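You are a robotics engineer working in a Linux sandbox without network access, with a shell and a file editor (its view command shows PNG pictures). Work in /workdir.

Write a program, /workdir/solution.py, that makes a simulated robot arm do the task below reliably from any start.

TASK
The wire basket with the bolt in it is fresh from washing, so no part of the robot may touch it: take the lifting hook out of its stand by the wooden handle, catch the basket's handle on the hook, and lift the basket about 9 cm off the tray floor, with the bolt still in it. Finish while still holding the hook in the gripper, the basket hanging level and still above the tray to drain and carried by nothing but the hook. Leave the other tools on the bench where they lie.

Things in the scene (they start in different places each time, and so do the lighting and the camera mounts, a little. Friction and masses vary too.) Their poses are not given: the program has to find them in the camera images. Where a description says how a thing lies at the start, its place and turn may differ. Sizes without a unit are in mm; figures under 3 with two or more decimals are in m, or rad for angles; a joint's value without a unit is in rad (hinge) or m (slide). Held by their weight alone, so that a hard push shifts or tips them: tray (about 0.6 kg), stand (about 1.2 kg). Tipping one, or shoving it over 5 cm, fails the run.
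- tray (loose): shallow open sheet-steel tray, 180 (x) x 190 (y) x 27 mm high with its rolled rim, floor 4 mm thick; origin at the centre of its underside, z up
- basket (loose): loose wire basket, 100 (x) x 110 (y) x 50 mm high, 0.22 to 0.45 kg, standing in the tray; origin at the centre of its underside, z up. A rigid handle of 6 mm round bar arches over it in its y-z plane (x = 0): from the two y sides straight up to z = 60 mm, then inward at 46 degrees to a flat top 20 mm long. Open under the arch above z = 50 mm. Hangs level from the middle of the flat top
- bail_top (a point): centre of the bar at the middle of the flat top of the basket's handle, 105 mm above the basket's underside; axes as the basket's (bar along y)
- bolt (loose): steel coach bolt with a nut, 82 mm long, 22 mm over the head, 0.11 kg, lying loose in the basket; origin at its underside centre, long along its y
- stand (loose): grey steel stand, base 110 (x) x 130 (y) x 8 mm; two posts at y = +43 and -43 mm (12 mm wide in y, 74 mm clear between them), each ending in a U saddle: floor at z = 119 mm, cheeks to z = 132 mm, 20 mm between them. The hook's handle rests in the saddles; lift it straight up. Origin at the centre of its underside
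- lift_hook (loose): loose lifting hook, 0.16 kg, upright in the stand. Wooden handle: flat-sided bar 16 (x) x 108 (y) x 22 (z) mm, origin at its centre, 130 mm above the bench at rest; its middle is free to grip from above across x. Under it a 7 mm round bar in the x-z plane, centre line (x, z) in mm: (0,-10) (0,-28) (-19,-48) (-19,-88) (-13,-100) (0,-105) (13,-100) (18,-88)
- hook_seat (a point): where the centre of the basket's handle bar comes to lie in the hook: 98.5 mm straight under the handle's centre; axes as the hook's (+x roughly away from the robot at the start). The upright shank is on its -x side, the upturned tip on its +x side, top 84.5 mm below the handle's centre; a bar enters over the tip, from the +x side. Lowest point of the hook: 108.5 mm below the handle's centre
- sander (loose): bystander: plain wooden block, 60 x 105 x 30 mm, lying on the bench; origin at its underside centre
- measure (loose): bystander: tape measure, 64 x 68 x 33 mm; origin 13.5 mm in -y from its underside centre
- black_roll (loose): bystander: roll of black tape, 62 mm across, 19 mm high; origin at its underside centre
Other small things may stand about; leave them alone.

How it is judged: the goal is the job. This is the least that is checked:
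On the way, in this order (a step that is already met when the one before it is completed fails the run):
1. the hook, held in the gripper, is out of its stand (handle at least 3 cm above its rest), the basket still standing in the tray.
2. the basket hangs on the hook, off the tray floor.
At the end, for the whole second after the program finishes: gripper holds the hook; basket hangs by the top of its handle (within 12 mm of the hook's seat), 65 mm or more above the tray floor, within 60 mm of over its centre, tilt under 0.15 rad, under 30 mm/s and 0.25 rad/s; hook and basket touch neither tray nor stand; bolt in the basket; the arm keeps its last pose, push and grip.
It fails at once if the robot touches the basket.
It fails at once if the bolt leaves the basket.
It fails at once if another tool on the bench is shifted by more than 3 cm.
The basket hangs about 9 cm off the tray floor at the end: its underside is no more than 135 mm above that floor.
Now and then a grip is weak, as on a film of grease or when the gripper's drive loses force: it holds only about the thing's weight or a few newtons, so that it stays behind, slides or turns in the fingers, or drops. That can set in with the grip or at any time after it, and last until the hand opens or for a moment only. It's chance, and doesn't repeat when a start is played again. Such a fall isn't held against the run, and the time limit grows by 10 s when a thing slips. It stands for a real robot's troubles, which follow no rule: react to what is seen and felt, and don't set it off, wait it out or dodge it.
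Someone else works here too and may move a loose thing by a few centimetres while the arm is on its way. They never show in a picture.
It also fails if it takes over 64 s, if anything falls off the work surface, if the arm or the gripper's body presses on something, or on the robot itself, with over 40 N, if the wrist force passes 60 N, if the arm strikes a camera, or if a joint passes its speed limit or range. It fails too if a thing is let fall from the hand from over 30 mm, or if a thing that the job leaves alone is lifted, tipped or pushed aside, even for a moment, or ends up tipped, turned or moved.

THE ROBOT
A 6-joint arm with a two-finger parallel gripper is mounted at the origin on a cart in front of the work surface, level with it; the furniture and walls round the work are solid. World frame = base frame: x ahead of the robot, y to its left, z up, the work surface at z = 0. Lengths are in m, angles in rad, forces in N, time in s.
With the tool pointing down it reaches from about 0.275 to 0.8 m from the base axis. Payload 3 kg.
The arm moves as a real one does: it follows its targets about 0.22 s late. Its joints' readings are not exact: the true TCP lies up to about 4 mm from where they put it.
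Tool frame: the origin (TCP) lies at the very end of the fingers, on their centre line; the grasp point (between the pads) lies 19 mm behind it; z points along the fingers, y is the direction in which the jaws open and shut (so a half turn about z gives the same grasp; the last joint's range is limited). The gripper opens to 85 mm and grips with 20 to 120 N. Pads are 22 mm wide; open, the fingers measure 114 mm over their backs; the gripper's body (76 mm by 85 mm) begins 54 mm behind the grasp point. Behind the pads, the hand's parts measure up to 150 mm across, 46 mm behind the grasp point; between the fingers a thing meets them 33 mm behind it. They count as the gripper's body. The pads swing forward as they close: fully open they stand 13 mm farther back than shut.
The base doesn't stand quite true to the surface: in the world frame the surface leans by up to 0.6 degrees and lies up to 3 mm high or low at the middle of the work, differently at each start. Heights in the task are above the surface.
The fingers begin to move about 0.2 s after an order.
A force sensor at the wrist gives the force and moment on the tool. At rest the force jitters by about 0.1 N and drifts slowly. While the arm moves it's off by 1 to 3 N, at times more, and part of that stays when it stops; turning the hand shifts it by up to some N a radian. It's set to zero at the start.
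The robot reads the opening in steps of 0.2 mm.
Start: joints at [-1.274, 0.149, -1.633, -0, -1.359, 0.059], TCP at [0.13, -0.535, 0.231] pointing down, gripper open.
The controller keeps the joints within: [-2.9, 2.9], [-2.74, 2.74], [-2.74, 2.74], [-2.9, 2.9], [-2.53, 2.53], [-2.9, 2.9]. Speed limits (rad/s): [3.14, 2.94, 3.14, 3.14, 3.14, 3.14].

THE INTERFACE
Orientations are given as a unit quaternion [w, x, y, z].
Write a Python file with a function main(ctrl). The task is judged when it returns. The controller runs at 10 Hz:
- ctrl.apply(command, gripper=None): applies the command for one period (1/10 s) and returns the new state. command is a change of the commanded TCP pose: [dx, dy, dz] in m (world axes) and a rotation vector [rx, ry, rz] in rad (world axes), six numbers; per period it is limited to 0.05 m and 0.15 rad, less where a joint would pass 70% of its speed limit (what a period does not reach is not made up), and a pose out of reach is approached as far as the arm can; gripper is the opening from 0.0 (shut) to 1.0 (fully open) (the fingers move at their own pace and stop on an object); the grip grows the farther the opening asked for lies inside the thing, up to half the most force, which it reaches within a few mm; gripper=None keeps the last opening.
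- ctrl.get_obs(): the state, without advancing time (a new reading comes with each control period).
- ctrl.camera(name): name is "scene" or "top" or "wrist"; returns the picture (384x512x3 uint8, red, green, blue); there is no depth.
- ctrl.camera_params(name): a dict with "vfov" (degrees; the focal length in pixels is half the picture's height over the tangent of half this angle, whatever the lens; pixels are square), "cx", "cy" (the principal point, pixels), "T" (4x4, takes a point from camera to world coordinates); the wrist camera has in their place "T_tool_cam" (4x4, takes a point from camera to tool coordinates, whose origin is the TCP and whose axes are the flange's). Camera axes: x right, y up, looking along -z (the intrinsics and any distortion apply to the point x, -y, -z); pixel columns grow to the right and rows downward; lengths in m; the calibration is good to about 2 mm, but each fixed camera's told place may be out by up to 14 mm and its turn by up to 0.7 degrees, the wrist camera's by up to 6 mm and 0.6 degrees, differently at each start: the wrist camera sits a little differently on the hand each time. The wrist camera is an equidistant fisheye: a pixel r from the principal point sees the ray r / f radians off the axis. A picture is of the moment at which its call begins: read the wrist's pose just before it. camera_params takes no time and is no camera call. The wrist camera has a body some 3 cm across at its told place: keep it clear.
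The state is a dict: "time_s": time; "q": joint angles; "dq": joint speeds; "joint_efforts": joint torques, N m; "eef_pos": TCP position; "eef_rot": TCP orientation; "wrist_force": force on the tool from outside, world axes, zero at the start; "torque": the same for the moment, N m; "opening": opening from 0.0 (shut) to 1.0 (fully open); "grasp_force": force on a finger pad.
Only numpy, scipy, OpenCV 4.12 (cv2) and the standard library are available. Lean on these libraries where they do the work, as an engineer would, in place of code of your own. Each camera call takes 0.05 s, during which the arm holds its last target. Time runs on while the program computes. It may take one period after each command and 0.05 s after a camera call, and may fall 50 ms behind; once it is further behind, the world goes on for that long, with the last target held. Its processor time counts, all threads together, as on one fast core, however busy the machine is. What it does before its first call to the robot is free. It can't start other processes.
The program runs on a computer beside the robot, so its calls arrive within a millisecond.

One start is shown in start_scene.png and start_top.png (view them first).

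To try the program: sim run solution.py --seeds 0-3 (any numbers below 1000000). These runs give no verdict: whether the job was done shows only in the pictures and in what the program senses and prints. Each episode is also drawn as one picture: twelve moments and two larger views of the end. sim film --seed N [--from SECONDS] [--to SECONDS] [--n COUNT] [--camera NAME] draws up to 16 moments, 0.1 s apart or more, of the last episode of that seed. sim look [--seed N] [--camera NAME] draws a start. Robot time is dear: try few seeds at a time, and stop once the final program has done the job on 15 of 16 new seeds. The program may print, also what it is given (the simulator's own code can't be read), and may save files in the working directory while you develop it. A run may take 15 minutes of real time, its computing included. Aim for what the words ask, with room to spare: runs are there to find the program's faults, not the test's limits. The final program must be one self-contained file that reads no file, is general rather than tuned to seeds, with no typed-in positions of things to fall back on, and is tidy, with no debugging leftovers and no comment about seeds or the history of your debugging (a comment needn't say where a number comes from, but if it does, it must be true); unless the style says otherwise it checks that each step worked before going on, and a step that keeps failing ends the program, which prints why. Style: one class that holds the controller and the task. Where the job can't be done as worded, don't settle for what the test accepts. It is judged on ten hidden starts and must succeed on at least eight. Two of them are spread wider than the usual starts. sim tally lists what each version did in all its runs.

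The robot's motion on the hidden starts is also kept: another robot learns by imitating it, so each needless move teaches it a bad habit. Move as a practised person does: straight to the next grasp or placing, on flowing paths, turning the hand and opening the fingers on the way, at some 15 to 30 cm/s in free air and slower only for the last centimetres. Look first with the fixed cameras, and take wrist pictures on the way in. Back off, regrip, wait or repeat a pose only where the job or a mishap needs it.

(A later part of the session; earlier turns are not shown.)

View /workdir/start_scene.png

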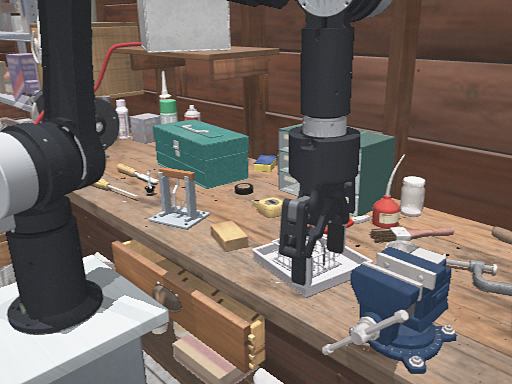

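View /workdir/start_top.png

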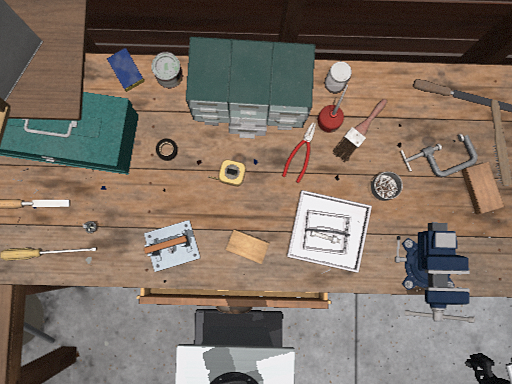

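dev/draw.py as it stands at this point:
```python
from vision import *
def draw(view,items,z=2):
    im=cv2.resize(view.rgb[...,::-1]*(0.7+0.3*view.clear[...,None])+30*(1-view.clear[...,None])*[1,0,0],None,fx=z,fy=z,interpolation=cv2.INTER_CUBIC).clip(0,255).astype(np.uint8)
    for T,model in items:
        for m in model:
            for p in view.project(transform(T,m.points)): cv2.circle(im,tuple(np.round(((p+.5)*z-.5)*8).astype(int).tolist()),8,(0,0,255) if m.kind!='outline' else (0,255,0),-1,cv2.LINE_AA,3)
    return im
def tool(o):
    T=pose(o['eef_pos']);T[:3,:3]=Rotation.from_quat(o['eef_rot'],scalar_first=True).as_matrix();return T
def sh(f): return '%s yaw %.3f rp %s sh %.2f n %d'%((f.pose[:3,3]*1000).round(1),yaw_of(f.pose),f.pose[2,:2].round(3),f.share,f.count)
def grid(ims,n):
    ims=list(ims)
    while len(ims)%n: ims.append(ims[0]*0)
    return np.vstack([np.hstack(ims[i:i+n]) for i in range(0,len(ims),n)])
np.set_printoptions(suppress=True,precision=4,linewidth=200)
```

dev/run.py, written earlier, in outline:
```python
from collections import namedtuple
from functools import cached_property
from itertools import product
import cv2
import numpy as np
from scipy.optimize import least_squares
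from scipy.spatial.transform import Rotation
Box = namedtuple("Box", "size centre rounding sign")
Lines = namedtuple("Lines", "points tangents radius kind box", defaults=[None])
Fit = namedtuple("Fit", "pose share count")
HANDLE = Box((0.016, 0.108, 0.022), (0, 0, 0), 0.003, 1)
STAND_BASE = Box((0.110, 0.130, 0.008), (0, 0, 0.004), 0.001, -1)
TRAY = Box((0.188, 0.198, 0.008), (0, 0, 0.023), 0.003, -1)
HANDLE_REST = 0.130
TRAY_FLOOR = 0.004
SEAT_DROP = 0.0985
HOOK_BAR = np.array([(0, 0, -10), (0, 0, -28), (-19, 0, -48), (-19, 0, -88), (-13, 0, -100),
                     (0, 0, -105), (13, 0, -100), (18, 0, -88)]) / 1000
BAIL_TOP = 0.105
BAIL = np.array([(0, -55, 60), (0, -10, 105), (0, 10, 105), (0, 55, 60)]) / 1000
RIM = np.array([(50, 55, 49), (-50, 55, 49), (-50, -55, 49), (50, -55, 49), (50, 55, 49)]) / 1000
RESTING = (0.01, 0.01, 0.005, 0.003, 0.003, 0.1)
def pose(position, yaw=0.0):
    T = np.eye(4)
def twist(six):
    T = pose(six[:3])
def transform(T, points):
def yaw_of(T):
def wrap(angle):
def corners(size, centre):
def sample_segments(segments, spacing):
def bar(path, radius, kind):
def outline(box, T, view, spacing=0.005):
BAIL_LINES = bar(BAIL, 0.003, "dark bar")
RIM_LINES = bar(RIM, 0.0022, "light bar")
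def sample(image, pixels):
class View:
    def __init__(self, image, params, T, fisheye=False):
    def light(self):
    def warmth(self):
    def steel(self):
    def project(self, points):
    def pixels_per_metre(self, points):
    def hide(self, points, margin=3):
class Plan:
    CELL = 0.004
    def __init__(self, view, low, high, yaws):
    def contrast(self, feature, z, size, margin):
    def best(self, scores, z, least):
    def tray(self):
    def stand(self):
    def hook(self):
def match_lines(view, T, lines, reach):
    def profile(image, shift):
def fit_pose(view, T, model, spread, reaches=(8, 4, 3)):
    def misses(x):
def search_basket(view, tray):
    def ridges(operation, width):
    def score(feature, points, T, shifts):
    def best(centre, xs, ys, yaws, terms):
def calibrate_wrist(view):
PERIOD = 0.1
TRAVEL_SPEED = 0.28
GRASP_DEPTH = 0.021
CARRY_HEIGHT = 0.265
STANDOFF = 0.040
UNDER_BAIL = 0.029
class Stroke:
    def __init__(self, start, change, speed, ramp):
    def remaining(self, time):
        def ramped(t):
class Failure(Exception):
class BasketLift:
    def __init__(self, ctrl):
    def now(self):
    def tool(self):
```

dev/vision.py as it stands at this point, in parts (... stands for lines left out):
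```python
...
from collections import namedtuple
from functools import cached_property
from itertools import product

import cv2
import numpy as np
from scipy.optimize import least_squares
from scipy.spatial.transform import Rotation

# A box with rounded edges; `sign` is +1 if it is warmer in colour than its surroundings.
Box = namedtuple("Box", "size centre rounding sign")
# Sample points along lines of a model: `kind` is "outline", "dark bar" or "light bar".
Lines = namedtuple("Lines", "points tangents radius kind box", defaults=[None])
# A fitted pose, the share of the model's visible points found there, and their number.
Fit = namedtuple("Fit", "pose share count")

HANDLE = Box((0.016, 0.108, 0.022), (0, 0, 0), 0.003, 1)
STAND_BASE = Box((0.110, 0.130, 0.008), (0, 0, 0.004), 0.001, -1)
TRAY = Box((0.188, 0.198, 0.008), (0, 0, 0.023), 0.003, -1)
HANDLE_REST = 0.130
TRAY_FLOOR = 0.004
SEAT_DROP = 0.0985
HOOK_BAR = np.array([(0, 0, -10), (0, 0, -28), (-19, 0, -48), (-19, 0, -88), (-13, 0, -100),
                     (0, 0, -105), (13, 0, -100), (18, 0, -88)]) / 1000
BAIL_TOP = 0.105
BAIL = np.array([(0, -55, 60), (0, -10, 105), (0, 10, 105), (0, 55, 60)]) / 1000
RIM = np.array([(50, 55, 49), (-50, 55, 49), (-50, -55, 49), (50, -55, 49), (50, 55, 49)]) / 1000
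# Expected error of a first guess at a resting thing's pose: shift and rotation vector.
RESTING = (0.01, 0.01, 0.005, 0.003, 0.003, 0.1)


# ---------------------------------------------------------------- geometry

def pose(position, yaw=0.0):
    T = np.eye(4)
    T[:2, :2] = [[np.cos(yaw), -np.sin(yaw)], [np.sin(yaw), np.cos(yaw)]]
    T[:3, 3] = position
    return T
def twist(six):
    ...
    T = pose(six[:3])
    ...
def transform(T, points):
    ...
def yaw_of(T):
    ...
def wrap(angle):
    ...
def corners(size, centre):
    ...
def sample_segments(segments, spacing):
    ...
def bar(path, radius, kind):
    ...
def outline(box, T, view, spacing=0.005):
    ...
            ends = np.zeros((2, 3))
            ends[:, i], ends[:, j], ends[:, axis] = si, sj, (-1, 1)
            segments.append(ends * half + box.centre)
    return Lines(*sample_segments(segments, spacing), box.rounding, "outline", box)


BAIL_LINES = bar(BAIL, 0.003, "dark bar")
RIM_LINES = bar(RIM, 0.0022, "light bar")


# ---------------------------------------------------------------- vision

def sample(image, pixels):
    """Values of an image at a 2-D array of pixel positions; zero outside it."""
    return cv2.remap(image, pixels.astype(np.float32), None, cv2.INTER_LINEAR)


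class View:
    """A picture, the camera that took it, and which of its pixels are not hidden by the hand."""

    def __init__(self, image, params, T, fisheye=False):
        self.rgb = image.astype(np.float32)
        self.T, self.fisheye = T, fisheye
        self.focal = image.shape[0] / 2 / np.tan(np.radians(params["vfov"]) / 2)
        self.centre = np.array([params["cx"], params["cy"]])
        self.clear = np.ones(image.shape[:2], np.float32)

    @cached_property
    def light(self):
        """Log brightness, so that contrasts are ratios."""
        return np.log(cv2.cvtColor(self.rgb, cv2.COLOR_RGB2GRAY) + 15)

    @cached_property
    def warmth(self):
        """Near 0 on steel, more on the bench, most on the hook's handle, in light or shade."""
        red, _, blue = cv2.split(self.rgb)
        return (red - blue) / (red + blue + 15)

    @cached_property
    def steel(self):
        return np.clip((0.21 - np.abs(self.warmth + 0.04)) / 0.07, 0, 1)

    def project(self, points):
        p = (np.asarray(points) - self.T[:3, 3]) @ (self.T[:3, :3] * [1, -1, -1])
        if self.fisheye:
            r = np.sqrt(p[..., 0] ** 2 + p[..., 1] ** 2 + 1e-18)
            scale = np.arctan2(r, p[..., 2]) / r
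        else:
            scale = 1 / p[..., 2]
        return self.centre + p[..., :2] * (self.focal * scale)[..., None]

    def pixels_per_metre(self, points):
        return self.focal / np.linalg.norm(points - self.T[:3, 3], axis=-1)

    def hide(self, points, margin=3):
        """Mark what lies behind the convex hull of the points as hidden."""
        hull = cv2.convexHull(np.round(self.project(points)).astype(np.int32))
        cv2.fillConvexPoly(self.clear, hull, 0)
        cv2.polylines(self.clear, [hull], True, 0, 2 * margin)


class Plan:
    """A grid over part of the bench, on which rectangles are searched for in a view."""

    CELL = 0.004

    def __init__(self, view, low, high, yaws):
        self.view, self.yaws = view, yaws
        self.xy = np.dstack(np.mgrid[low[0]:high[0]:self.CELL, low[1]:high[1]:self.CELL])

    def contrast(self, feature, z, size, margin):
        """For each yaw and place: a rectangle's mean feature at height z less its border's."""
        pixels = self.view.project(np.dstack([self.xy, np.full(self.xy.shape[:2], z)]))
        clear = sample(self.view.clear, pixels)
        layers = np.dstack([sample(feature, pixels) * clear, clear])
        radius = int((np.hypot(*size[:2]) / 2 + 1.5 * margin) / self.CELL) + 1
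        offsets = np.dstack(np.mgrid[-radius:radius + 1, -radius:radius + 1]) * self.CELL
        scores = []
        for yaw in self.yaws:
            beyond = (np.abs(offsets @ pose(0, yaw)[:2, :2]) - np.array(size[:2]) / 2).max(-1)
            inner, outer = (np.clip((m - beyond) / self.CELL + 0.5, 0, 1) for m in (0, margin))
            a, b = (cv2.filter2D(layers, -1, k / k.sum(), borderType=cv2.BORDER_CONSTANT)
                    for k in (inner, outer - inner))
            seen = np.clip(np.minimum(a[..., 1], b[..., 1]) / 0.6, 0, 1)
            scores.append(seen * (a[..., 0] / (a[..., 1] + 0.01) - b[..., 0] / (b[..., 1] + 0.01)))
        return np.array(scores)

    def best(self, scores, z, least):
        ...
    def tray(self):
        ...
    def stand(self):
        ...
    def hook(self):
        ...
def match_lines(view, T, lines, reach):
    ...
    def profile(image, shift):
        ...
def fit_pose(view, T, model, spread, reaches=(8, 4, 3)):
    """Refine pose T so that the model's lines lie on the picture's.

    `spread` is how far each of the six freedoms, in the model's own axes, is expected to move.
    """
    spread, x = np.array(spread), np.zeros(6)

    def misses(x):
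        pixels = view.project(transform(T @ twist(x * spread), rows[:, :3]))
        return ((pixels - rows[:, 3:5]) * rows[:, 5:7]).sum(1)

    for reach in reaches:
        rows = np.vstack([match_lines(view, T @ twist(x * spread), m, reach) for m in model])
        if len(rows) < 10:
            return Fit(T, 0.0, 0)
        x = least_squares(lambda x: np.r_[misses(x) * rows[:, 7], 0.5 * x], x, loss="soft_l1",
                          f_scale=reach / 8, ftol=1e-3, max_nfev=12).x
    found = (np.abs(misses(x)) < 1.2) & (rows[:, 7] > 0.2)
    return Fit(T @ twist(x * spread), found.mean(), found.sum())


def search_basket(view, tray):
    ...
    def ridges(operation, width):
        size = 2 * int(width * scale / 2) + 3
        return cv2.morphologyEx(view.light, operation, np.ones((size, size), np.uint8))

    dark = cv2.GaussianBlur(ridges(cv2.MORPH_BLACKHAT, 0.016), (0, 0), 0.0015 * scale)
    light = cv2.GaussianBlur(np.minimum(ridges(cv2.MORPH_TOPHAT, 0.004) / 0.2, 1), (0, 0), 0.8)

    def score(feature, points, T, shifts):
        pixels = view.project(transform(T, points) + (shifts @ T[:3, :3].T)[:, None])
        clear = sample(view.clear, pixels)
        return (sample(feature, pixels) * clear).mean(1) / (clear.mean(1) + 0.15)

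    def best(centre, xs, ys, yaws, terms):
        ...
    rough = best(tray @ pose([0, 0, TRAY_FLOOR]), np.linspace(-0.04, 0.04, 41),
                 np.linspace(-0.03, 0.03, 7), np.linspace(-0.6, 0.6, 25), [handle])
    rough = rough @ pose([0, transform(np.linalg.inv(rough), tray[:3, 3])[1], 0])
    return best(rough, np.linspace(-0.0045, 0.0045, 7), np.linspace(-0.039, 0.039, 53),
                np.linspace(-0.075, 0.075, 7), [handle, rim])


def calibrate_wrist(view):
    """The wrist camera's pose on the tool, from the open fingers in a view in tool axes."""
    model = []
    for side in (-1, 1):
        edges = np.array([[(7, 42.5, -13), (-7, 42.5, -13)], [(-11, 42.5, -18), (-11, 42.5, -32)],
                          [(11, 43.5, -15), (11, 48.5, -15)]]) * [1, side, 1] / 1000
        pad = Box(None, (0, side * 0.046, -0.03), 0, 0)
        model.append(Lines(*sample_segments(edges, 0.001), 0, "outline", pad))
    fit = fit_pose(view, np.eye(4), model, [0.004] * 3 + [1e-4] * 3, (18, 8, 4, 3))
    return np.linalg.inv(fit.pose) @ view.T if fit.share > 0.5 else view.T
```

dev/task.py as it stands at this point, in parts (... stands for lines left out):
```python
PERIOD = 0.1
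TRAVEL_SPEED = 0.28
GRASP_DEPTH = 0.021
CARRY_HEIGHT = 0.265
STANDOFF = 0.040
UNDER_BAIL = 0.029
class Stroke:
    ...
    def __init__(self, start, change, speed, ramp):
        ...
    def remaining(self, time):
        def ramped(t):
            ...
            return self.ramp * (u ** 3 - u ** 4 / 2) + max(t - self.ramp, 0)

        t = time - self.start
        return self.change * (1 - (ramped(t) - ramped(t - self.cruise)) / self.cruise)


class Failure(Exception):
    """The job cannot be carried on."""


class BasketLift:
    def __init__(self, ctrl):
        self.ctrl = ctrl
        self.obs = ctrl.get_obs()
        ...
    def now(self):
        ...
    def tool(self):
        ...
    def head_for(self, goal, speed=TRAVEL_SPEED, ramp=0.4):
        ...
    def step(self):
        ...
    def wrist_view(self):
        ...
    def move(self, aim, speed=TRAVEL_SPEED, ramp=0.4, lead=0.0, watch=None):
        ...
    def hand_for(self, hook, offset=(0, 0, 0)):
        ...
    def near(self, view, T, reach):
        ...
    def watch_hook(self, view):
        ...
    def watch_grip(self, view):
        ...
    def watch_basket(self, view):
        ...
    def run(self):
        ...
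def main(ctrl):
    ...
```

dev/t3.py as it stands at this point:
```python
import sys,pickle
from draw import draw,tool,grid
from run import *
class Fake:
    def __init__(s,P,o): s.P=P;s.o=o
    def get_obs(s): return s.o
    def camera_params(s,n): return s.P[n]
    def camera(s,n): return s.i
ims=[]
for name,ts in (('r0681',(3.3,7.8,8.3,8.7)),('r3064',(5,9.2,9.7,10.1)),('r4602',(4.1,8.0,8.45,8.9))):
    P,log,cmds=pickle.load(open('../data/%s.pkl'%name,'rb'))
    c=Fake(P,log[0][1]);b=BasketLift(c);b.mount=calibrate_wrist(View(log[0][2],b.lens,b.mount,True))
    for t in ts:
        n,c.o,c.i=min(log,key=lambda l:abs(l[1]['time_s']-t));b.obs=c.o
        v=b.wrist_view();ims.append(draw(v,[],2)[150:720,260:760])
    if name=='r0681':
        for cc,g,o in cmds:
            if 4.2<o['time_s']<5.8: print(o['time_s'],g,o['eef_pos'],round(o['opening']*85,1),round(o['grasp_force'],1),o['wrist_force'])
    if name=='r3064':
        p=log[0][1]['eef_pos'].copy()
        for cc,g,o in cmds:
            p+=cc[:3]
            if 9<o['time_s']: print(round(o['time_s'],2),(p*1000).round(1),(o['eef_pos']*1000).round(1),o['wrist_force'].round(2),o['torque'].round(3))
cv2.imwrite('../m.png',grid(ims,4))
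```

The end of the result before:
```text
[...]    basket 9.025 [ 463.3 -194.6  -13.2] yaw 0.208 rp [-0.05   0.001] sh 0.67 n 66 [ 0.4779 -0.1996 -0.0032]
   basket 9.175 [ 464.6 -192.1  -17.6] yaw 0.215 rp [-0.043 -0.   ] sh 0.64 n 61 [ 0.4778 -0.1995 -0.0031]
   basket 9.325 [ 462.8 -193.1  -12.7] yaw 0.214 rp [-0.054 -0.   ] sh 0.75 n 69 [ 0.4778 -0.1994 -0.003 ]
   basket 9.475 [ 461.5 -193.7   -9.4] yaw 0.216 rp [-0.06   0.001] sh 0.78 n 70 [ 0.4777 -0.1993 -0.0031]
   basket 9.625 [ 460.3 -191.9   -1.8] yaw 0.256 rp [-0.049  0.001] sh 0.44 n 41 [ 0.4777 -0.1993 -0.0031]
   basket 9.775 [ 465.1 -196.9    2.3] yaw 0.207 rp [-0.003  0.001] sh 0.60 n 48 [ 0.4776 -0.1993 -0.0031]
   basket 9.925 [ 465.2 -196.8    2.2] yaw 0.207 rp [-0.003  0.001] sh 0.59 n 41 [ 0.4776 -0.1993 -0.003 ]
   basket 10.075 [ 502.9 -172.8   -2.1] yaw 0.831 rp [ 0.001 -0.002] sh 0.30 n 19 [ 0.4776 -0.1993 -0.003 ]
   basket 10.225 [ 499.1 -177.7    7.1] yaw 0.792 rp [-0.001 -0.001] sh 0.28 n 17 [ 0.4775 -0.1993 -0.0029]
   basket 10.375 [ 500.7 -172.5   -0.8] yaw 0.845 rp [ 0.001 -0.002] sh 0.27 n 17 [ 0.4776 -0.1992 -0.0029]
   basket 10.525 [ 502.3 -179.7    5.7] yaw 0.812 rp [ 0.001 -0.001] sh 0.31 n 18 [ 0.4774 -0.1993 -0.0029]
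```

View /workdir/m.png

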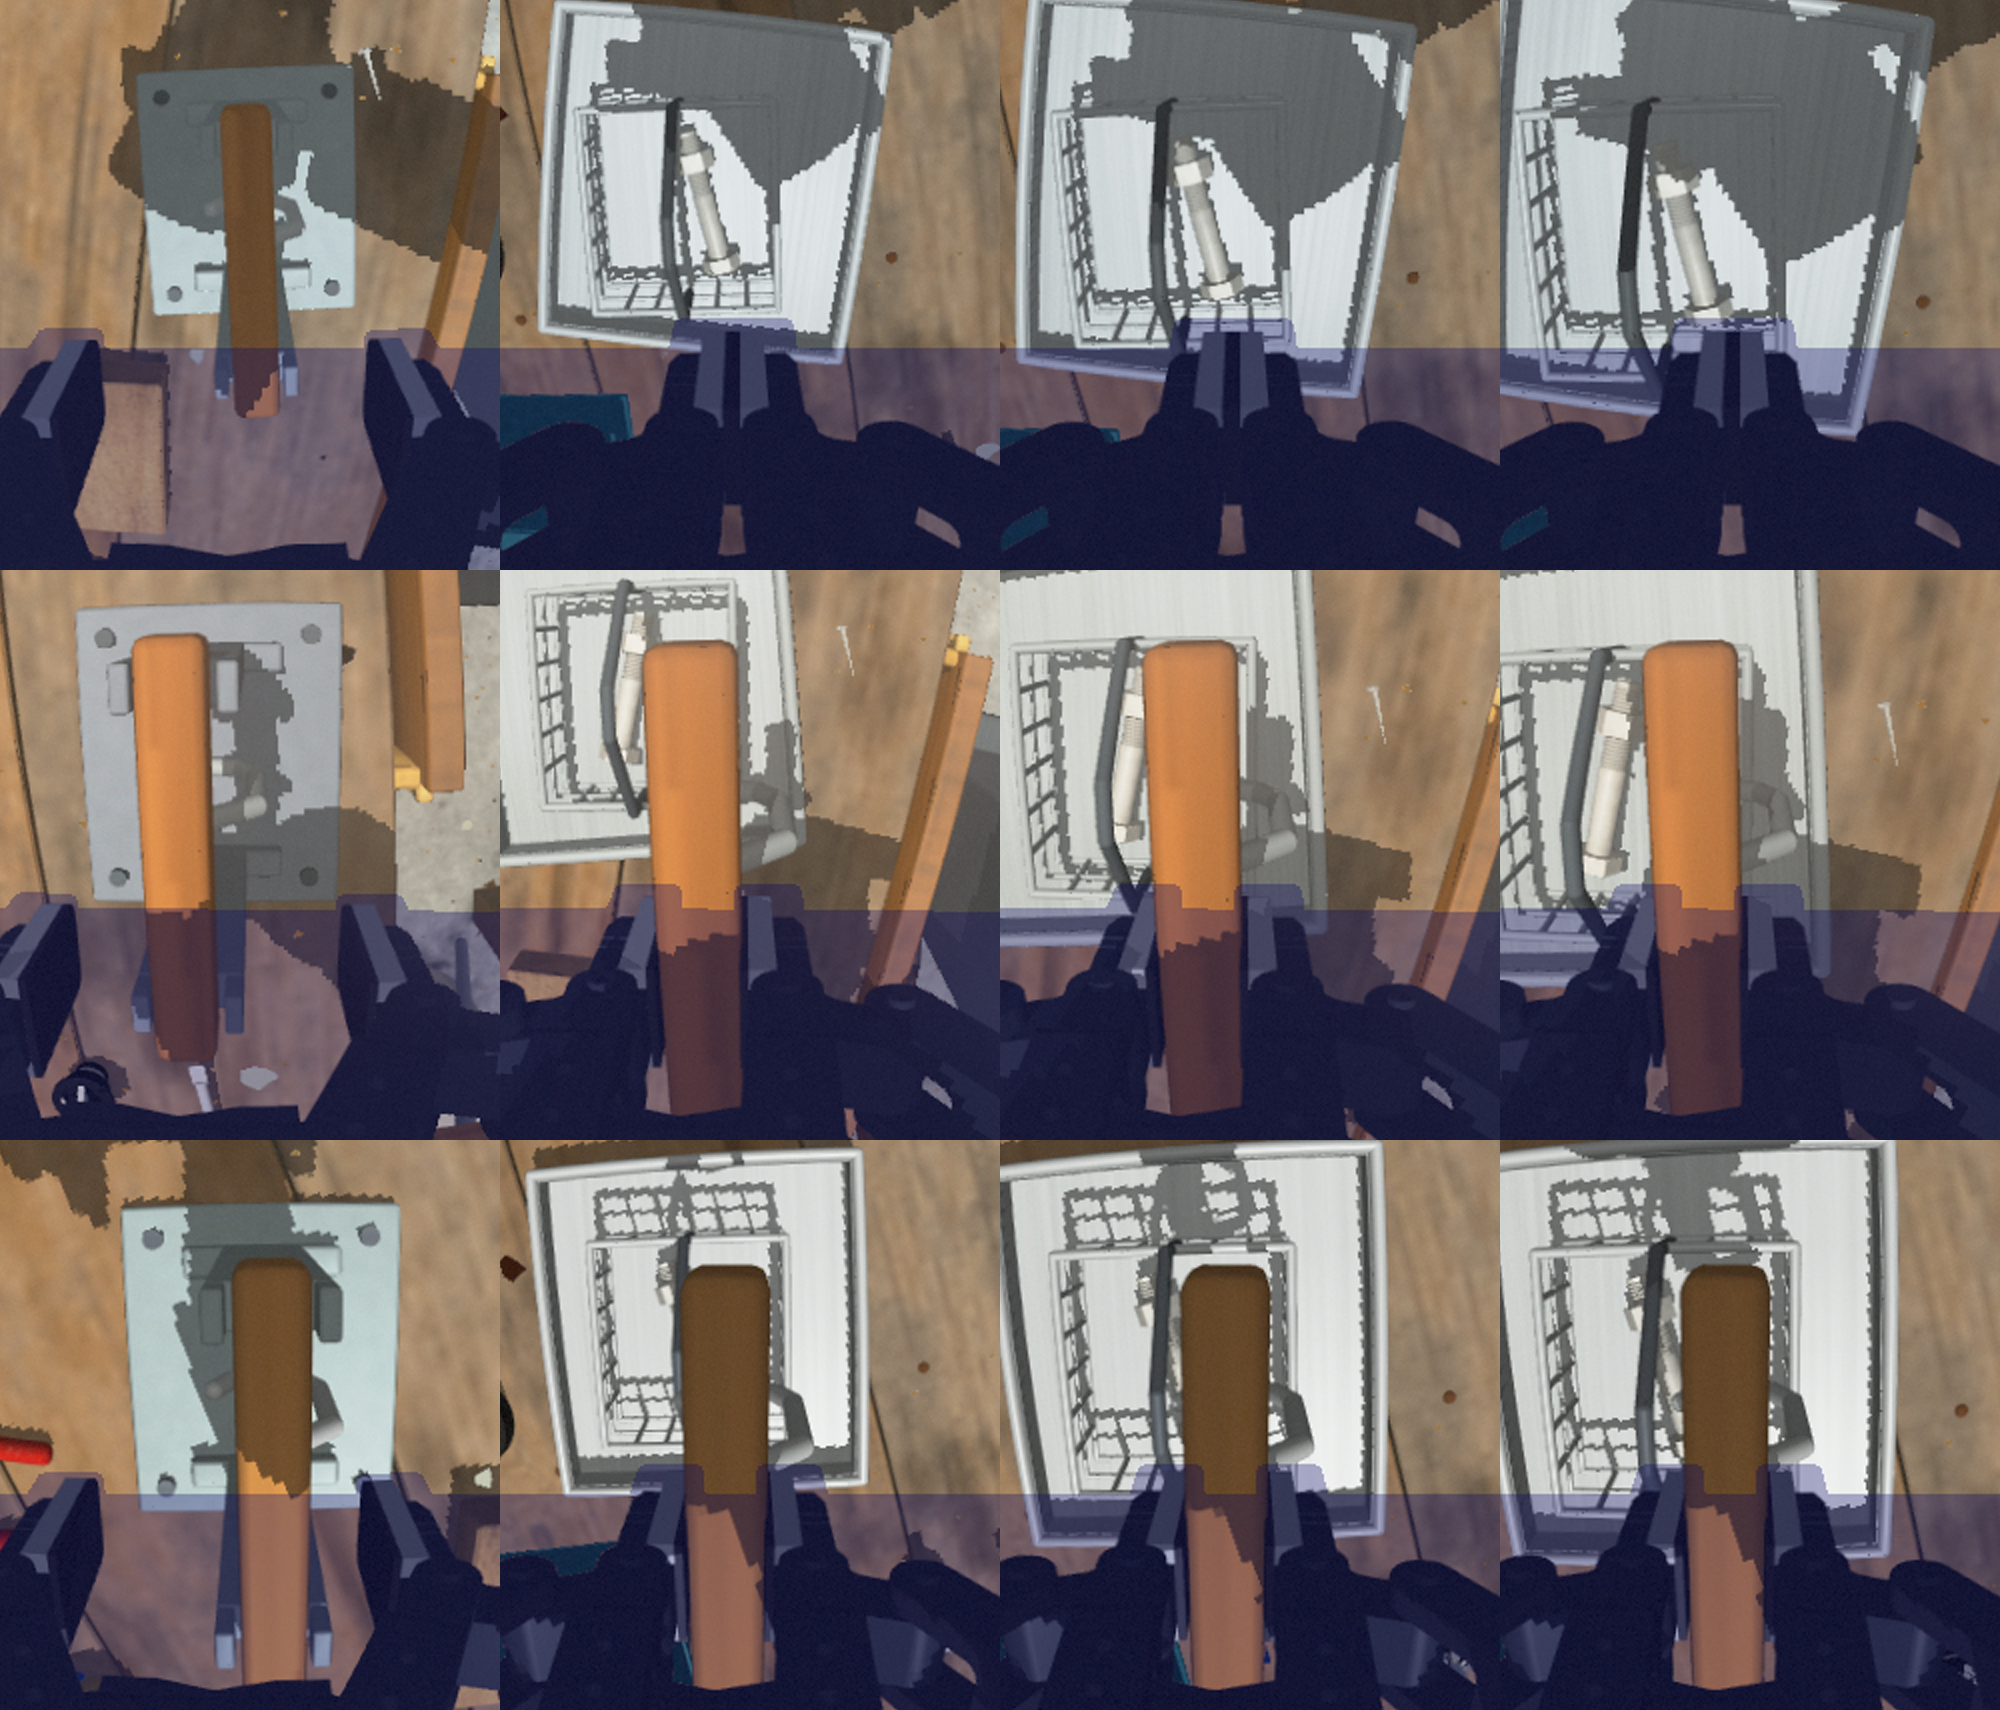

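```bash
cd /workdir/dev; python3 - <<'E'
s=open('vision.py').read()
s=s.replace('''"light bar")


''','''"light bar")
BAIL_ENDS = Lines(*sample_segments([(end - [0.0015, 0, 0], end + [0.0015, 0, 0])
                                    for end in BAIL[[0, -1]]], 0.0005),
                  0.003, "outline", Box(None, (0, 0, 0.06), 0, 0))
BASKET = [BAIL_LINES, BAIL_ENDS, RIM_LINES]


''',1)
s=s.replace("# A box with rounded edges; `sign` is +1 if it is warmer in colour than its surroundings.","# A box with rounded edges; by `sign` it is warmer (+1), colder (-1) or darker (0) than its ground.")
s=s.replace('''    for reach in reaches:
''','''    def residuals(x):
        miss = misses(x)
        return np.r_[rows[:, 7] * miss / (1 + (6 * miss / reach) ** 2) ** 0.35, 0.5 * x]

    for reach in reaches:
''')
s=s.replace('''        x = least_squares(lambda x: np.r_[misses(x) * rows[:, 7], 0.5 * x], x, loss="soft_l1",
                          f_scale=reach / 8, ftol=1e-3, max_nfev=12).x
''','''        x = least_squares(residuals, x, ftol=1e-3, max_nfev=12).x
''')
a=s.index("    def score(feature");b=s.index("def calibrate_wrist")
s=s[:a]+'''    def at(points, T, shifts):
        return view.project(transform(T, points) + (shifts @ T[:3, :3].T)[:, None])

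    def mean(values, pixels):
        clear = sample(view.clear, pixels)
        return (values * clear).mean(1) / (clear.mean(1) + 0.15)

    def handle_score(T, shifts):
        pixels = at(BAIL_LINES.points[::2], T, shifts)
        return mean(sample(dark, pixels), pixels)

    def full_score(T, shifts):
        rim = at(RIM_LINES.points[::2], T, shifts)
        on, off = (at(BAIL[[0, -1]] * [1, stretch, 1], T, shifts) for stretch in (1, 1.11))
        ends = np.clip(sample(view.light, off) - sample(view.light, on), 0, 0.5)
        return handle_score(T, shifts) + mean(sample(light, rim), rim) + mean(ends, off)

    def best(score, centre, xs, ys, yaws):
        shifts = np.array(list(product(xs, ys, [0])))
        turned = [centre @ pose(0, yaw) for yaw in yaws]
        scores = np.array([score(T, shifts) for T in turned])
        k, i = np.unravel_index(scores.argmax(), scores.shape)
        return turned[k] @ pose(shifts[i])

    rough = best(handle_score, tray @ pose([0, 0, TRAY_FLOOR]), np.linspace(-0.04, 0.04, 41),
                 np.linspace(-0.03, 0.03, 7), np.linspace(-0.6, 0.6, 25))
    return best(full_score, rough, np.linspace(-0.003, 0.003, 5), np.linspace(-0.03, 0.03, 41),
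                np.linspace(-0.075, 0.075, 7))


def find_basket(view, tray):
    """The basket's pose on the tray's floor, or None unless most of its handle is made out."""
    T = fit_pose(view, search_basket(view, tray), BASKET, SLIDING, (3, 2)).pose
    weights = match_lines(view, T, BAIL_LINES, 1.5)[:, 7]
    return T if weights.sum() > 0.55 * len(BAIL_LINES.points) and weights.mean() > 0.7 else None


'''+s[b:]
s=s.replace("0.003, 0.003, 0.1)\n","0.003, 0.003, 0.1)\nSLIDING = (0.005, 0.005, 0, 0, 0, 0.05)\nIN_FINGERS = (0.001, 0.005, 0.005, 0.05, 0, 0.01)\n")
s=s.replace("CELL = 0.004","CELL = 0.005")
open('vision.py','w').write(s)
E
cat > task.py <<'E'


# ---------------------------------------------------------------- motion

PERIOD = 0.1
TRAVEL_SPEED = 0.28
TURN_SPEED = 0.9
DOWN = np.diag([1.0, -1.0, -1.0, 1.0])   # the tool's axes in an upright frame
WRIST_RANGE = 2.75                       # of the last joint, with a margin
GRASP_DEPTH = 0.021                      # fingertips below the handle's centre
CARRY_HEIGHT = 0.265                     # of the handle, with the hook above posts and basket
SEATED = BAIL_TOP + SEAT_DROP            # handle above the basket's underside when it hangs
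THREADING = SEATED - 0.027               # the same while the tip passes under the bail
LIFT = 0.09
BUMP_FORCE = 20.0
WEAK_GRIP = 25.0
LEAST_LOAD = 2.0                         # basket and bolt weigh 3.2 N or more
ATTEMPTS = 5


def coordinates(tool):
    """A tool pose as x, y, z, yaw and two tilts from pointing down."""
    return np.r_[tool[:3, 3], Rotation.from_matrix((tool @ DOWN)[:3, :3]).as_euler("ZYX")]


def upright(T, offset=(0, 0, 0)):
    """A level frame with the heading of T, at `offset` from it."""
    return pose(T[:3, 3], yaw_of(T)) @ pose(offset)


class Stroke:
    """A straight move by `change`, in tool coordinates, that gathers and loses speed smoothly."""

    def __init__(self, start, change, speed, ramp):
        self.start, self.change, self.ramp = start, change, ramp
        self.cruise = max(np.linalg.norm(change[:3]) / speed,
                          np.linalg.norm(change[3:]) / TURN_SPEED, 0.6 * ramp)
        self.end = start + self.cruise + ramp

    def remaining(self, time):
        def ramped(t):
            u = np.clip(t / self.ramp, 0, 1)
            return self.ramp * (u ** 3 - u ** 4 / 2) + max(t - self.ramp, 0)

        t = time - self.start
        return self.change * (1 - (ramped(t) - ramped(t - self.cruise)) / self.cruise)


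# ---------------------------------------------------------------- the task

class Mishap(Exception):
    """A step did not work; it can be tried again."""


class Slip(Mishap):
    """The grip on the hook has given way."""


class Failure(Exception):
    """The job cannot be carried on."""


class BasketLift:
    """Holds the controller and what is known of the scene, and does the job step by step."""

    def __init__(self, ctrl):
        self.ctrl = ctrl
        self.obs = ctrl.get_obs()
        self.lens = ctrl.camera_params("wrist")
        self.mount = self.lens["T_tool_cam"]
        self.sent = coordinates(self.tool)   # the commanded pose
        self.goal = self.sent.copy()         # where the strokes under way will end
        self.strokes = []
        self.gripper = 1.0
        self.hook = self.tray = self.basket = None   # resting poses in the world
        self.hook_in_stand = pose([0, 0, HANDLE_REST])
        self.seen_at = -np.inf               # when the thing being approached was last made out
        self.grasp = None                    # planned pose of the tool in the hook's frame
        self.held = None                     # measured pose of the hook in the tool's frame
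        self.first_held = None               # the same, just after gripping
        self.threaded = False                # whether the hook is under the basket's handle

    # ------------------------------------------------------------ state

    @property
    def now(self):
        return self.obs["time_s"]

    @property
    def tool(self):
        T = pose(self.obs["eef_pos"])
        T[:3, :3] = Rotation.from_quat(self.obs["eef_rot"], scalar_first=True).as_matrix()
        return T

    @property
    def weight(self):
        return -self.obs["wrist_force"][2]

    @property
    def handle_in_fingers(self):
        return 0.011 < 0.085 * self.obs["opening"] < 0.021

    # ------------------------------------------------------------ moving

    def head_for(self, tool, speed, ramp):
        """Add the stroke that makes the motion under way end at pose `tool`; returns its end."""
        goal = coordinates(tool)
        self.strokes.append(Stroke(self.now, goal - self.goal, speed, ramp))
        self.goal = goal
        return self.strokes[-1].end

    def halt(self):
        self.strokes, self.goal = [], coordinates(self.tool)

    def step(self, watch=None):
        """Follow the strokes for one period; `watch` is given a wrist view taken just before."""
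        view = self.wrist_view() if watch else None
        self.strokes = [s for s in self.strokes if s.end > self.now]
        change = self.goal - sum(s.remaining(self.now + PERIOD) for s in self.strokes) - self.sent
        change /= max(1, np.linalg.norm(change[:3]) / 0.048, np.linalg.norm(change[3:]) / 0.14)
        before, after = Rotation.from_euler("ZYX", [self.sent[3:], self.sent[3:] + change[3:]])
        self.obs = self.ctrl.apply([*change[:3], *(after * before.inv()).as_rotvec()], self.gripper)
        self.sent += change
        if watch:
            watch(view)

    def move(self, aim, speed=TRAVEL_SPEED, ramp=0.4, lead=0.0, watch=None, until=None):
        """Move to the tool pose `aim()`, following it as `watch` learns more.

        Returns `lead` seconds before the end, so that the next move blends in, or, with the
        result True, as soon as `until()` holds.
        """
        end = self.head_for(aim(), speed, ramp)
        limit = max(BUMP_FORCE, np.linalg.norm(self.obs["wrist_force"]) + 15)
        while not (until and until()):
            if self.now + PERIOD / 2 >= end - lead:
                return False
            self.step(watch)
            if np.linalg.norm(self.obs["wrist_force"]) > limit:
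                raise Mishap("the hand ran into something")
            self.head_for(aim(), 0.15, 0.3)
        return True

    def line_up(self, aim, watch, within):
        """Go on until the thing aimed at is freshly seen and the commanded pose is over it."""
        def over_it():
            off = np.linalg.norm((self.goal - self.sent)[:2])
            return self.now - self.seen_at < 0.5 and off < within

        return self.move(aim, lead=-0.6, watch=watch, until=over_it)

    def hand_at(self, frame, offset=(0, 0, 0)):
        """The tool pose that has the hook, held or about to be, upright at `offset` in `frame`."""
        grasp = self.grasp if self.held is None else np.linalg.inv(self.held)
        return upright(frame, offset) @ grasp

    def at_stand(self, height=0.0):
        return lambda: self.hand_at(self.hook, (0, 0, height))

    def at_basket(self, standoff, height):
        return lambda: self.hand_at(self.basket, (-standoff, 0, height))

    # ------------------------------------------------------------ looking

    def wrist_view(self):
        """A wrist picture with the hand's own parts masked out."""
        tool, opening = self.tool, self.obs["opening"]
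        view = View(self.ctrl.camera("wrist"), self.lens, tool @ self.mount, fisheye=True)
        self.obs = self.ctrl.get_obs()
        for side in (-1, 1):
            tip = tool @ pose([0, side * 0.0425 * opening, -0.013 * opening ** 2])
            view.hide(transform(tip, corners((0.022, 0.008, 0.04), (0, side * 0.004, -0.02))))
            view.hide(transform(tip, corners((0.03, 0.04, 0.03), (0, side * 0.028, -0.035))))
        view.clear[int(view.project(transform(tool, (0.0375, 0, -0.105)))[1]):] = 0
        return view

    def hook_in(self, view):
        """The held hook's pose in the world when the view was taken."""
        return view.T @ np.linalg.inv(self.mount) @ self.held

    def hide_hook(self, view):
        view.hide(transform(self.hook_in(view), corners(HANDLE.size, 0)), 2)
        view.hide(transform(self.hook_in(view), HOOK_BAR[1:]), 7)

    def watch_hook(self, view):
        """Track the hook as it rests in its stand."""
        T = Plan.around(view, self.hook, 0.17).hook()
        if T is None:
            return
        hook = fit_pose(view, T, [outline(HANDLE, T, view)], RESTING)
        print("#hook", self.now, sh(hook))
        if hook.share > 0.8 and hook.count > 40:
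            self.hook, self.seen_at = hook.pose, self.now
            T = upright(hook.pose, (0, 0, -HANDLE_REST))
            stand = fit_pose(view, T, [outline(STAND_BASE, T, view)], RESTING)
            if stand.share > 0.7:
                self.hook_in_stand = np.linalg.inv(upright(stand.pose)) @ hook.pose

    def watch_stand(self, view):
        """Track the empty stand, and the hook in the fingers, to bring the two together."""
        self.measure_grip(view)
        self.hide_hook(view)
        T = Plan.around(view, self.hook, 0.17).stand()
        if T is not None:
            stand = fit_pose(view, T, [outline(STAND_BASE, T, view)], RESTING)
            print("#stand", self.now, sh(stand))
            if stand.share > 0.8 and stand.count > 40:
                self.hook, self.seen_at = upright(stand.pose) @ self.hook_in_stand, self.now

    def watch_basket(self, view):
        """Track tray and basket past the hook in the hand."""
        self.watch_grip(view)
        self.hide_hook(view)
        tray = Plan.around(view, self.tray, 0.2).tray()
        if tray is None:
            return
        basket = find_basket(view, tray)
        print("#   basket", self.now, basket is not None and sh(Fit(basket, 0, 0)), tray[:3, 3])
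        if basket is None:
            basket = tray @ np.linalg.inv(self.tray) @ self.basket
        else:
            self.seen_at = self.now
        self.tray, self.basket = tray, basket

    def measure_grip(self, view):
        """Update where the hook sits in the fingers; returns whether it has shifted there."""
        if not self.handle_in_fingers:
            raise Slip("the hook has left the fingers")
        T = self.hook_in(view)
        fit = fit_pose(view, T, [outline(HANDLE, T, view, 0.002)], IN_FINGERS)
        if fit.share < 0.7:
            print("#held poor", self.now, sh(fit))
            return False
        held = self.held @ np.linalg.inv(T) @ fit.pose
        if self.first_held is None:
            self.first_held = held
            self.held[1, 3] = held[1, 3]
        print("#held", self.now, sh(fit._replace(pose=np.linalg.inv(T) @ fit.pose)), self.obs["wrist_force"].round(2), round(self.obs["grasp_force"], 1))
        shift = np.linalg.inv(self.first_held) @ held
        shifted = np.linalg.norm(shift[:3, 3]) > 0.006 or abs(shift[2, 1]) > 0.15
        if shifted:
            self.held = held
        return shifted

    def watch_grip(self, view):
        if self.measure_grip(view):
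            raise Slip("the hook has shifted in the fingers")
        if self.obs["grasp_force"] < WEAK_GRIP:
            raise Slip("the grip has lost its force")

    # ------------------------------------------------------------ steps of the job

    def survey(self):
        """Calibrate the wrist camera, find the things from above and choose the grasp."""
        self.mount = calibrate_wrist(View(self.ctrl.camera("wrist"), self.lens, self.mount, True))
        params = self.ctrl.camera_params("top")
        top = View(self.ctrl.camera("top"), params, params["T"])
        within_reach = Plan(top, (0.2, -0.52), (0.8, 0.52), np.linspace(-0.75, 0.75, 13))
        self.hook, self.tray = within_reach.hook(), within_reach.tray()
        if self.hook is None or self.tray is None:
            raise Failure("the top camera does not show both hook and tray")
        self.basket = search_basket(top, self.tray)
        print("#top", self.hook[:3, 3], self.tray[:3, 3], self.basket[:3, 3], yaw_of(self.basket))

        def twist_of(T):
            return np.arctan2(T[1, 3], T[0, 3]) - yaw_of(T)

        # Of the two grasps half a turn apart, take the nearer if the last joint allows it.
        last_joint = (self.obs["q"][5] - twist_of(self.tool) + np.pi / 2
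                      + max(twist_of(self.hook), twist_of(self.basket)))
        turn = -np.pi / 2 if last_joint < WRIST_RANGE else np.pi / 2
        print("#q6", last_joint)
        self.grasp = pose([0, 0, -GRASP_DEPTH], turn) @ DOWN
        self.obs = self.ctrl.get_obs()

    def take_hook(self):
        """Grip the handle's middle from above and lift the hook straight out of its stand."""
        def near():
            return np.linalg.norm(self.tool[:2, 3] - self.hook[:2, 3]) < 0.2

        self.gripper = 0.75
        if not near():
            self.move(self.at_stand(0.12), ramp=0.6, until=near)
            self.line_up(self.at_stand(0.12), self.watch_hook, 0.07)
        self.move(self.at_stand(0.04), 0.18, 0.5, lead=0.45, watch=self.watch_hook)
        if not self.line_up(self.at_stand(0.04), self.watch_hook, 0.012):
            raise Failure("the hook is not in its stand")
        self.move(self.at_stand(), 0.1, watch=self.watch_hook)
        self.line_up(self.at_stand(), self.watch_hook, 0.002)

        self.gripper = 0.0
        self.move(self.at_stand(), lead=-0.4, until=lambda: self.obs["grasp_force"] > WEAK_GRIP)
        self.held, self.first_held = np.linalg.inv(self.grasp), None
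        self.held[[0, 2], 3] = (np.linalg.inv(self.tool) @ self.hook)[[0, 2], 3]
        self.move(self.at_stand(CARRY_HEIGHT - HANDLE_REST), 0.2, 0.5, 0.35, self.watch_grip)

    def thread_hook(self):
        """Come down beside the basket's handle and pass the tip under it."""
        self.seen_at = -np.inf
        self.move(self.at_basket(0.06, CARRY_HEIGHT), ramp=0.5, lead=0.3, watch=self.watch_basket)
        # From the second standoff the bail shows even if the hook hid it from the first.
        if not any(self.line_up(self.at_basket(standoff, CARRY_HEIGHT), self.watch_basket, 0.025)
                   for standoff in (0.06, 0.11)):
            raise Mishap("the basket's handle cannot be made out")
        beside = self.at_basket(0.042, THREADING)
        self.move(beside, 0.16, lead=0.15, watch=self.watch_basket)
        if not self.line_up(beside, self.watch_basket, 0.005):
            raise Mishap("the basket's handle is no longer beside the hook")
        self.threaded = True
        self.move(self.at_basket(0, THREADING), 0.09, lead=0.2, watch=self.watch_basket)

    def lift_basket(self):
        """Take the weight so gently that the basket settles under the hook, then raise it."""
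        weights = []

        def watch(view):
            self.watch_grip(view)
            weights.append(self.weight)

        self.move(self.at_basket(0, SEATED - 0.003), 0.05, lead=0.3, watch=watch)
        empty = np.median(weights)

        def loaded():
            return self.weight - empty > LEAST_LOAD

        if not self.move(self.at_basket(0, SEATED + 0.015), 0.006, 0.3, watch=watch, until=loaded):
            raise Mishap("the hook has missed the basket's handle")
        print("#loaded", self.now, (self.tool @ self.held)[2, 3] - self.basket[2, 3] - SEATED)
        clear_at = self.now + 0.4
        while self.now < clear_at:
            self.step(watch)
        self.move(self.at_basket(0, SEATED + LIFT), 0.12, 0.6, lead=-0.3, watch=watch)
        if np.median(weights[-3:]) - empty < LEAST_LOAD:
            raise Mishap("the basket is not on the hook")
        print("#done", self.now)
        for _ in range(14):
            self.step(watch)

    # ------------------------------------------------------------ mishaps

    def withdraw(self):
        """Set the basket down if it hangs, and bring the hook out beside and above it."""
        if self.threaded:
            if (self.tool @ self.held)[2, 3] > self.basket[2, 3] + SEATED + 0.01:
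                self.move(self.at_basket(0, SEATED + 0.005), 0.15, 0.3, 0.2, self.measure_grip)
            self.move(self.at_basket(0, THREADING), 0.06, 0.2, 0.0, self.measure_grip)
            self.move(self.at_basket(0.042, THREADING), 0.1, 0.3, 0.1, self.measure_grip)
            self.threaded = False
        above = self.hand_at(self.tool @ self.held)
        above[:2, 3] = self.goal[:2]
        above[2, 3] += CARRY_HEIGHT - (above @ self.held)[2, 3]
        self.move(lambda: above, 0.2, lead=0.3, watch=self.measure_grip)

    def put_back(self):
        """Lay the hook back in its saddles, so that it can be gripped afresh."""
        if np.linalg.norm((self.tool @ self.held)[:2, 3] - self.hook[:2, 3]) > 0.01:
            self.withdraw()
            above = self.at_stand(CARRY_HEIGHT - HANDLE_REST)
            self.move(above, ramp=0.5, watch=self.watch_stand)
            self.line_up(above, self.watch_stand, 0.005)
        if (self.tool @ self.held)[2, 3] > self.hook[2, 3] + 0.025:
            self.move(self.at_stand(0.02), 0.18, lead=0.1, watch=self.watch_stand)
        self.move(self.at_stand(), 0.04, 0.3, -0.2, self.watch_stand, lambda: self.weight < -4)

    def recover(self, mishap):
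        """Get back to where the hook can be taken, or threaded, once more."""
        self.halt()
        if self.held is not None:
            try:
                if not isinstance(mishap, Slip):
                    self.withdraw()
                    return
                self.put_back()
            except Slip as slip:
                print(f"{self.now:.1f} s: {slip}")
            self.halt()
        self.held, self.gripper, self.seen_at, self.threaded = None, 0.75, -np.inf, False
        here = self.tool
        self.move(lambda: here, lead=-0.4, until=lambda: self.obs["opening"] > 0.7)

    def run(self):
        try:
            self.survey()
            for _ in range(ATTEMPTS):
                try:
                    if self.held is None:
                        self.take_hook()
                    self.thread_hook()
                    self.lift_basket()
                    print(f"{self.now:.1f} s: the basket hangs on the hook")
                    return
                except Mishap as mishap:
                    print(f"{self.now:.1f} s: {mishap}")
                    self.recover(mishap)
            raise Failure(f"no success in {ATTEMPTS} attempts")
        except (Failure, Mishap) as reason:
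            print(f"{self.now:.1f} s: giving up: {reason}")
            self.halt()
            self.step()


def main(ctrl):
    cv2.setNumThreads(1)
    BasketLift(ctrl).run()
E
python3 - <<'E'
s=open('vision.py').read()
s=s.replace('''    def contrast(self''','''    @classmethod
    def around(cls, view, T, reach):
        return cls(view, T[:2, 3] - reach, T[:2, 3] + reach, yaw_of(T) + np.linspace(-0.4, 0.4, 9))

    def contrast(self''')
open('vision.py','w').write(s)
E
cat vision.py task.py rec.py > run.py
cat > t4.py <<'E'
import sys,pickle,time
from draw import draw,tool,grid
from run import *
cv2.setNumThreads(1)
class Fake:
    def __init__(s,P,o): s.P=P;s.o=o
    def get_obs(s): return s.o
    def camera_params(s,n): return s.P[n]
    def camera(s,n): return s.i[n]
for name,t0,t1,t2 in (('r0681',4.3,6.9,9),('r3064',5.4,8.2,10.6),('r4602',4.45,7,9.3)):
    P,log,cmds=pickle.load(open('../data/%s.pkl'%name,'rb'))
    c=Fake(P,log[0][1]);c.i={n:i for n,o,i in log[:2]};b=BasketLift(c);b.survey();print(max(o['q'][5] for _,_,o in cmds))
    for n,o,i in log[2:-2]:
        c.o=b.obs=o;c.i={n:i};t=o['time_s'];s=time.process_time()
        if t<t0 and t>t0-2.2: b.watch_hook(b.wrist_view())
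        elif t1<t<t2:
            if b.held is None: b.held=np.linalg.inv(b.grasp)
            b.watch_grip=lambda v:0
            b.watch_basket(b.wrist_view())
        if time.process_time()-s>.09: print('slow',time.process_time()-s)
E
python3 t4.py
```

```text
#top [ 0.42 -0.17  0.13] [0.5422 0.1843 0.0043] [0.5521 0.1828 0.0083] -0.14895683708183544
#q6 2.098406594326718
2.151354480644572
#hook 2.5917 [ 413.4 -168.9  129.4] yaw 0.192 rp [0.001 0.   ] sh 1.00 n 45
#hook 2.7417 [ 413.2 -169.4  129.2] yaw 0.190 rp [0.002 0.001] sh 1.00 n 56
#hook 2.8917 [ 413.3 -169.6  129. ] yaw 0.189 rp [0.002 0.   ] sh 1.00 n 56
#hook 3.0417 [ 413.2 -169.9  129.2] yaw 0.190 rp [0.002 0.   ] sh 1.00 n 56
#hook 3.1917 [ 413.  -170.   129.5] yaw 0.191 rp [0. 0.] sh 0.98 n 55
#hook 3.3417 [ 413.  -170.   129.4] yaw 0.192 rp [0. 0.] sh 0.98 n 55
#hook 3.4917 [ 412.8 -169.9  129.3] yaw 0.191 rp [0. 0.] sh 1.00 n 56
#hook 3.6417 [ 412.6 -170.   129.5] yaw 0.192 rp [0. 0.] sh 0.98 n 55
#hook 3.7917 [ 412.5 -169.9  129.5] yaw 0.191 rp [0.    0.001] sh 1.00 n 56
#hook 3.9417 [ 412.4 -169.8  128.4] yaw 0.192 rp [0. 0.] sh 0.94 n 49
#hook 4.0917 [ 412.3 -169.9  128.8] yaw 0.192 rp [0. 0.] sh 0.98 n 47
#   basket 7.5417 [544.7 184.8   4.8] yaw -0.162 rp [0.    0.001] sh 0.00 n 0 [0.5338 0.1852 0.0008]
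#   basket 7.6917 [545.2 186.4   4.8] yaw -0.162 rp [0.    0.001] sh 0.00 n 0 [0.5339 0.185  0.0007]
#   basket 7.8417 [545.6 190.    4.9] yaw -0.146 rp [0.    0.001] sh 0.00 n 0 [0.5338 0.1849 0.0009]
#   basket 7.9917 False [0.5338 0.185  0.001 ]
#   basket 8.1417 [545.6 190.2   4.7] yaw -0.144 rp [0.    0.001] sh 0.00 n 0 [0.5336 0.185  0.0007]
#   basket 8.2917 [545.2 189.3   4.7] yaw -0.143 rp [0.    0.001] sh 0.00 n 0 [0.5335 0.185  0.0007]
#   basket 8.4417 [544.8 189.6   4.8] yaw -0.136 rp [0.    0.001] sh 0.00 n 0 [0.5333 0.1851 0.0008]
#   basket 8.5917 [544.4 189.2   4.9] yaw -0.129 rp [0.    0.001] sh 0.00 n 0 [0.5331 0.1851 0.0009]
#   basket 8.7417 [544.5 189.4   5. ] yaw -0.131 rp [0.    0.001] sh 0.00 n 0 [0.5331 0.1852 0.001 ]
#   basket 8.8917 [544.4 189.4   4.9] yaw -0.132 rp [0.    0.001] sh 0.00 n 0 [0.5331 0.1852 0.0009]
#top [0.37 0.25 0.13] [ 0.4678 -0.1854 -0.0107] [ 0.4546 -0.179  -0.0067] 0.19407030662272765
#q6 2.348857218765481
2.3127892106278707
#hook 3.625 [379.7 240.7 129.4] yaw -0.063 rp [ 0. -0.] sh 0.84 n 21
#hook 3.775 [380.  240.1 127.9] yaw -0.063 rp [0. 0.] sh 0.98 n 41
#hook 3.925 [380.1 239.6 128.1] yaw -0.066 rp [0. 0.] sh 1.00 n 56
#hook 4.075 [380.2 239.3 128.2] yaw -0.066 rp [0.001 0.   ] sh 0.96 n 54
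#hook 4.225 [380.4 239.2 128.1] yaw -0.064 rp [0.002 0.   ] sh 1.00 n 56
#hook 4.375 [380.4 239.3 127.7] yaw -0.065 rp [0.002 0.   ] sh 1.00 n 56
#hook 4.525 [380.4 239.2 127.9] yaw -0.064 rp [0.002 0.   ] sh 1.00 n 56
#hook 4.675 [380.2 239.1 128. ] yaw -0.063 rp [0.002 0.   ] sh 1.00 n 56
#hook 4.825 [380.1 239.1 128.4] yaw -0.063 rp [0.002 0.   ] sh 0.98 n 55
#hook 4.975 [380.  239.  128.8] yaw -0.065 rp [0.001 0.   ] sh 0.96 n 54
#hook 5.125 [379.9 239.  128.9] yaw -0.064 rp [0.001 0.   ] sh 0.96 n 54
#hook 5.275 [379.9 239.  128.5] yaw -0.064 rp [-0.  0.] sh 0.96 n 49
#   basket 8.425 [ 517.5 -147.4    1.3] yaw 0.003 rp [-0. -0.] sh 0.00 n 0 [ 0.4788 -0.2007 -0.0027]
#   basket 8.575 [ 465.9 -197.1    1.2] yaw 0.204 rp [-0.  0.] sh 0.00 n 0 [ 0.4784 -0.2001 -0.0028]
#   basket 8.725 [ 465.  -192.8    1.2] yaw 0.217 rp [0. 0.] sh 0.00 n 0 [ 0.4781 -0.1996 -0.0028]
#   basket 8.875 [ 465.9 -196.7    1. ] yaw 0.207 rp [-0. -0.] sh 0.00 n 0 [ 0.4779 -0.1994 -0.003 ]
#   basket 9.025 [ 465.8 -196.6    1.1] yaw 0.207 rp [-0.001 -0.   ] sh 0.00 n 0 [ 0.4778 -0.1993 -0.0029]
#   basket 9.175 [ 465.7 -196.5    1.2] yaw 0.204 rp [-0.001  0.   ] sh 0.00 n 0 [ 0.4778 -0.1992 -0.0028]
#   basket 9.325 [ 465.6 -196.4    1.2] yaw 0.205 rp [-0.001  0.001] sh 0.00 n 0 [ 0.4777 -0.1991 -0.0029]
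#   basket 9.475 [ 465.6 -196.3    1.1] yaw 0.205 rp [-0.001  0.   ] sh 0.00 n 0 [ 0.4777 -0.1992 -0.0029]
#   basket 9.625 [ 465.6 -196.4    1.1] yaw 0.205 rp [-0.     0.001] sh 0.00 n 0 [ 0.4776 -0.1991 -0.0029]
#   basket 9.775 [ 465.7 -196.5    1.2] yaw 0.204 rp [-0.  0.] sh 0.00 n 0 [ 0.4775 -0.1991 -0.0028]
#   basket 9.925 False [ 0.4776 -0.1991 -0.0028]
#   basket 10.075 False [ 0.4775 -0.1991 -0.0028]
#   basket 10.225 False [ 0.4775 -0.1991 -0.0027]
#   basket 10.375 False [ 0.4774 -0.1991 -0.0027]
#   basket 10.525 False [ 0.4774 -0.1992 -0.0026]
#top [ 0.515 -0.155  0.13 ] [0.562  0.1901 0.0057] [0.5655 0.1877 0.0097] -0.27247533359770415
#q6 2.2225475956937606
2.272247675931077
#hook 2.6083 [ 489.  -195.   129.5] yaw -0.343 rp [ 0. -0.] sh 0.50 n 18
#hook 2.7583 [ 498.3 -171.8  123.1] yaw -0.359 rp [0.001 0.   ] sh 0.73 n 41
#hook 2.9083 [ 502.9 -158.6  123. ] yaw -0.361 rp [0.001 0.   ] sh 0.89 n 50
#hook 3.0583 [ 501.9 -159.6  125.3] yaw -0.357 rp [0.001 0.   ] sh 0.98 n 55
#hook 3.2083 [ 501.4 -159.9  125.6] yaw -0.356 rp [0.001 0.   ] sh 0.98 n 55
#hook 3.3583 [ 501.3 -160.2  125.4] yaw -0.356 rp [-0.  0.] sh 1.00 n 56
#hook 3.5083 [ 501.3 -160.5  125.9] yaw -0.354 rp [-0. -0.] sh 0.98 n 55
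#hook 3.6583 [ 501.2 -160.5  125.8] yaw -0.354 rp [-0.  0.] sh 0.98 n 55
#hook 3.8083 [ 501.3 -160.6  126.3] yaw -0.354 rp [ 0. -0.] sh 0.96 n 54
#hook 3.9583 [ 501.3 -160.5  126.1] yaw -0.354 rp [-0.     0.001] sh 1.00 n 56
#hook 4.1083 [ 501.4 -160.3  124.7] yaw -0.355 rp [-0.  0.] sh 0.93 n 52
#hook 4.2583 [ 501.5 -160.3  124.6] yaw -0.355 rp [-0.001  0.   ] sh 0.96 n 48
#   basket 7.5583 False [ 0.5473  0.1878 -0.0027]
#   basket 7.7083 False [ 0.5472  0.1873 -0.0026]
#   basket 7.8583 False [ 0.5471  0.187  -0.0026]
#   basket 8.0083 False [ 0.5474  0.187  -0.0026]
#   basket 8.1583 False [ 0.5472  0.1869 -0.0029]
#   basket 8.3083 False [ 0.5474  0.1869 -0.0029]
#   basket 8.4583 [551.7 187.2   1.3] yaw -0.270 rp [-0.     0.001] sh 0.00 n 0 [ 0.5475  0.187  -0.0027]
#   basket 8.6083 [551.7 187.2   1.5] yaw -0.268 rp [0.    0.001] sh 0.00 n 0 [ 0.5475  0.187  -0.0025]
#   basket 8.7583 [551.7 187.1   1.7] yaw -0.270 rp [-0.     0.001] sh 0.00 n 0 [ 0.5476  0.1871 -0.0023]
#   basket 8.9083 [551.9 187.3   1.7] yaw -0.270 rp [-0.  0.] sh 0.00 n 0 [ 0.5476  0.1871 -0.0023]
#   basket 9.0583 [551.9 187.2   1.7] yaw -0.269 rp [0. 0.] sh 0.00 n 0 [ 0.5476  0.1871 -0.0023]
#   basket 9.2083 False [ 0.5479  0.1871 -0.0019]
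```

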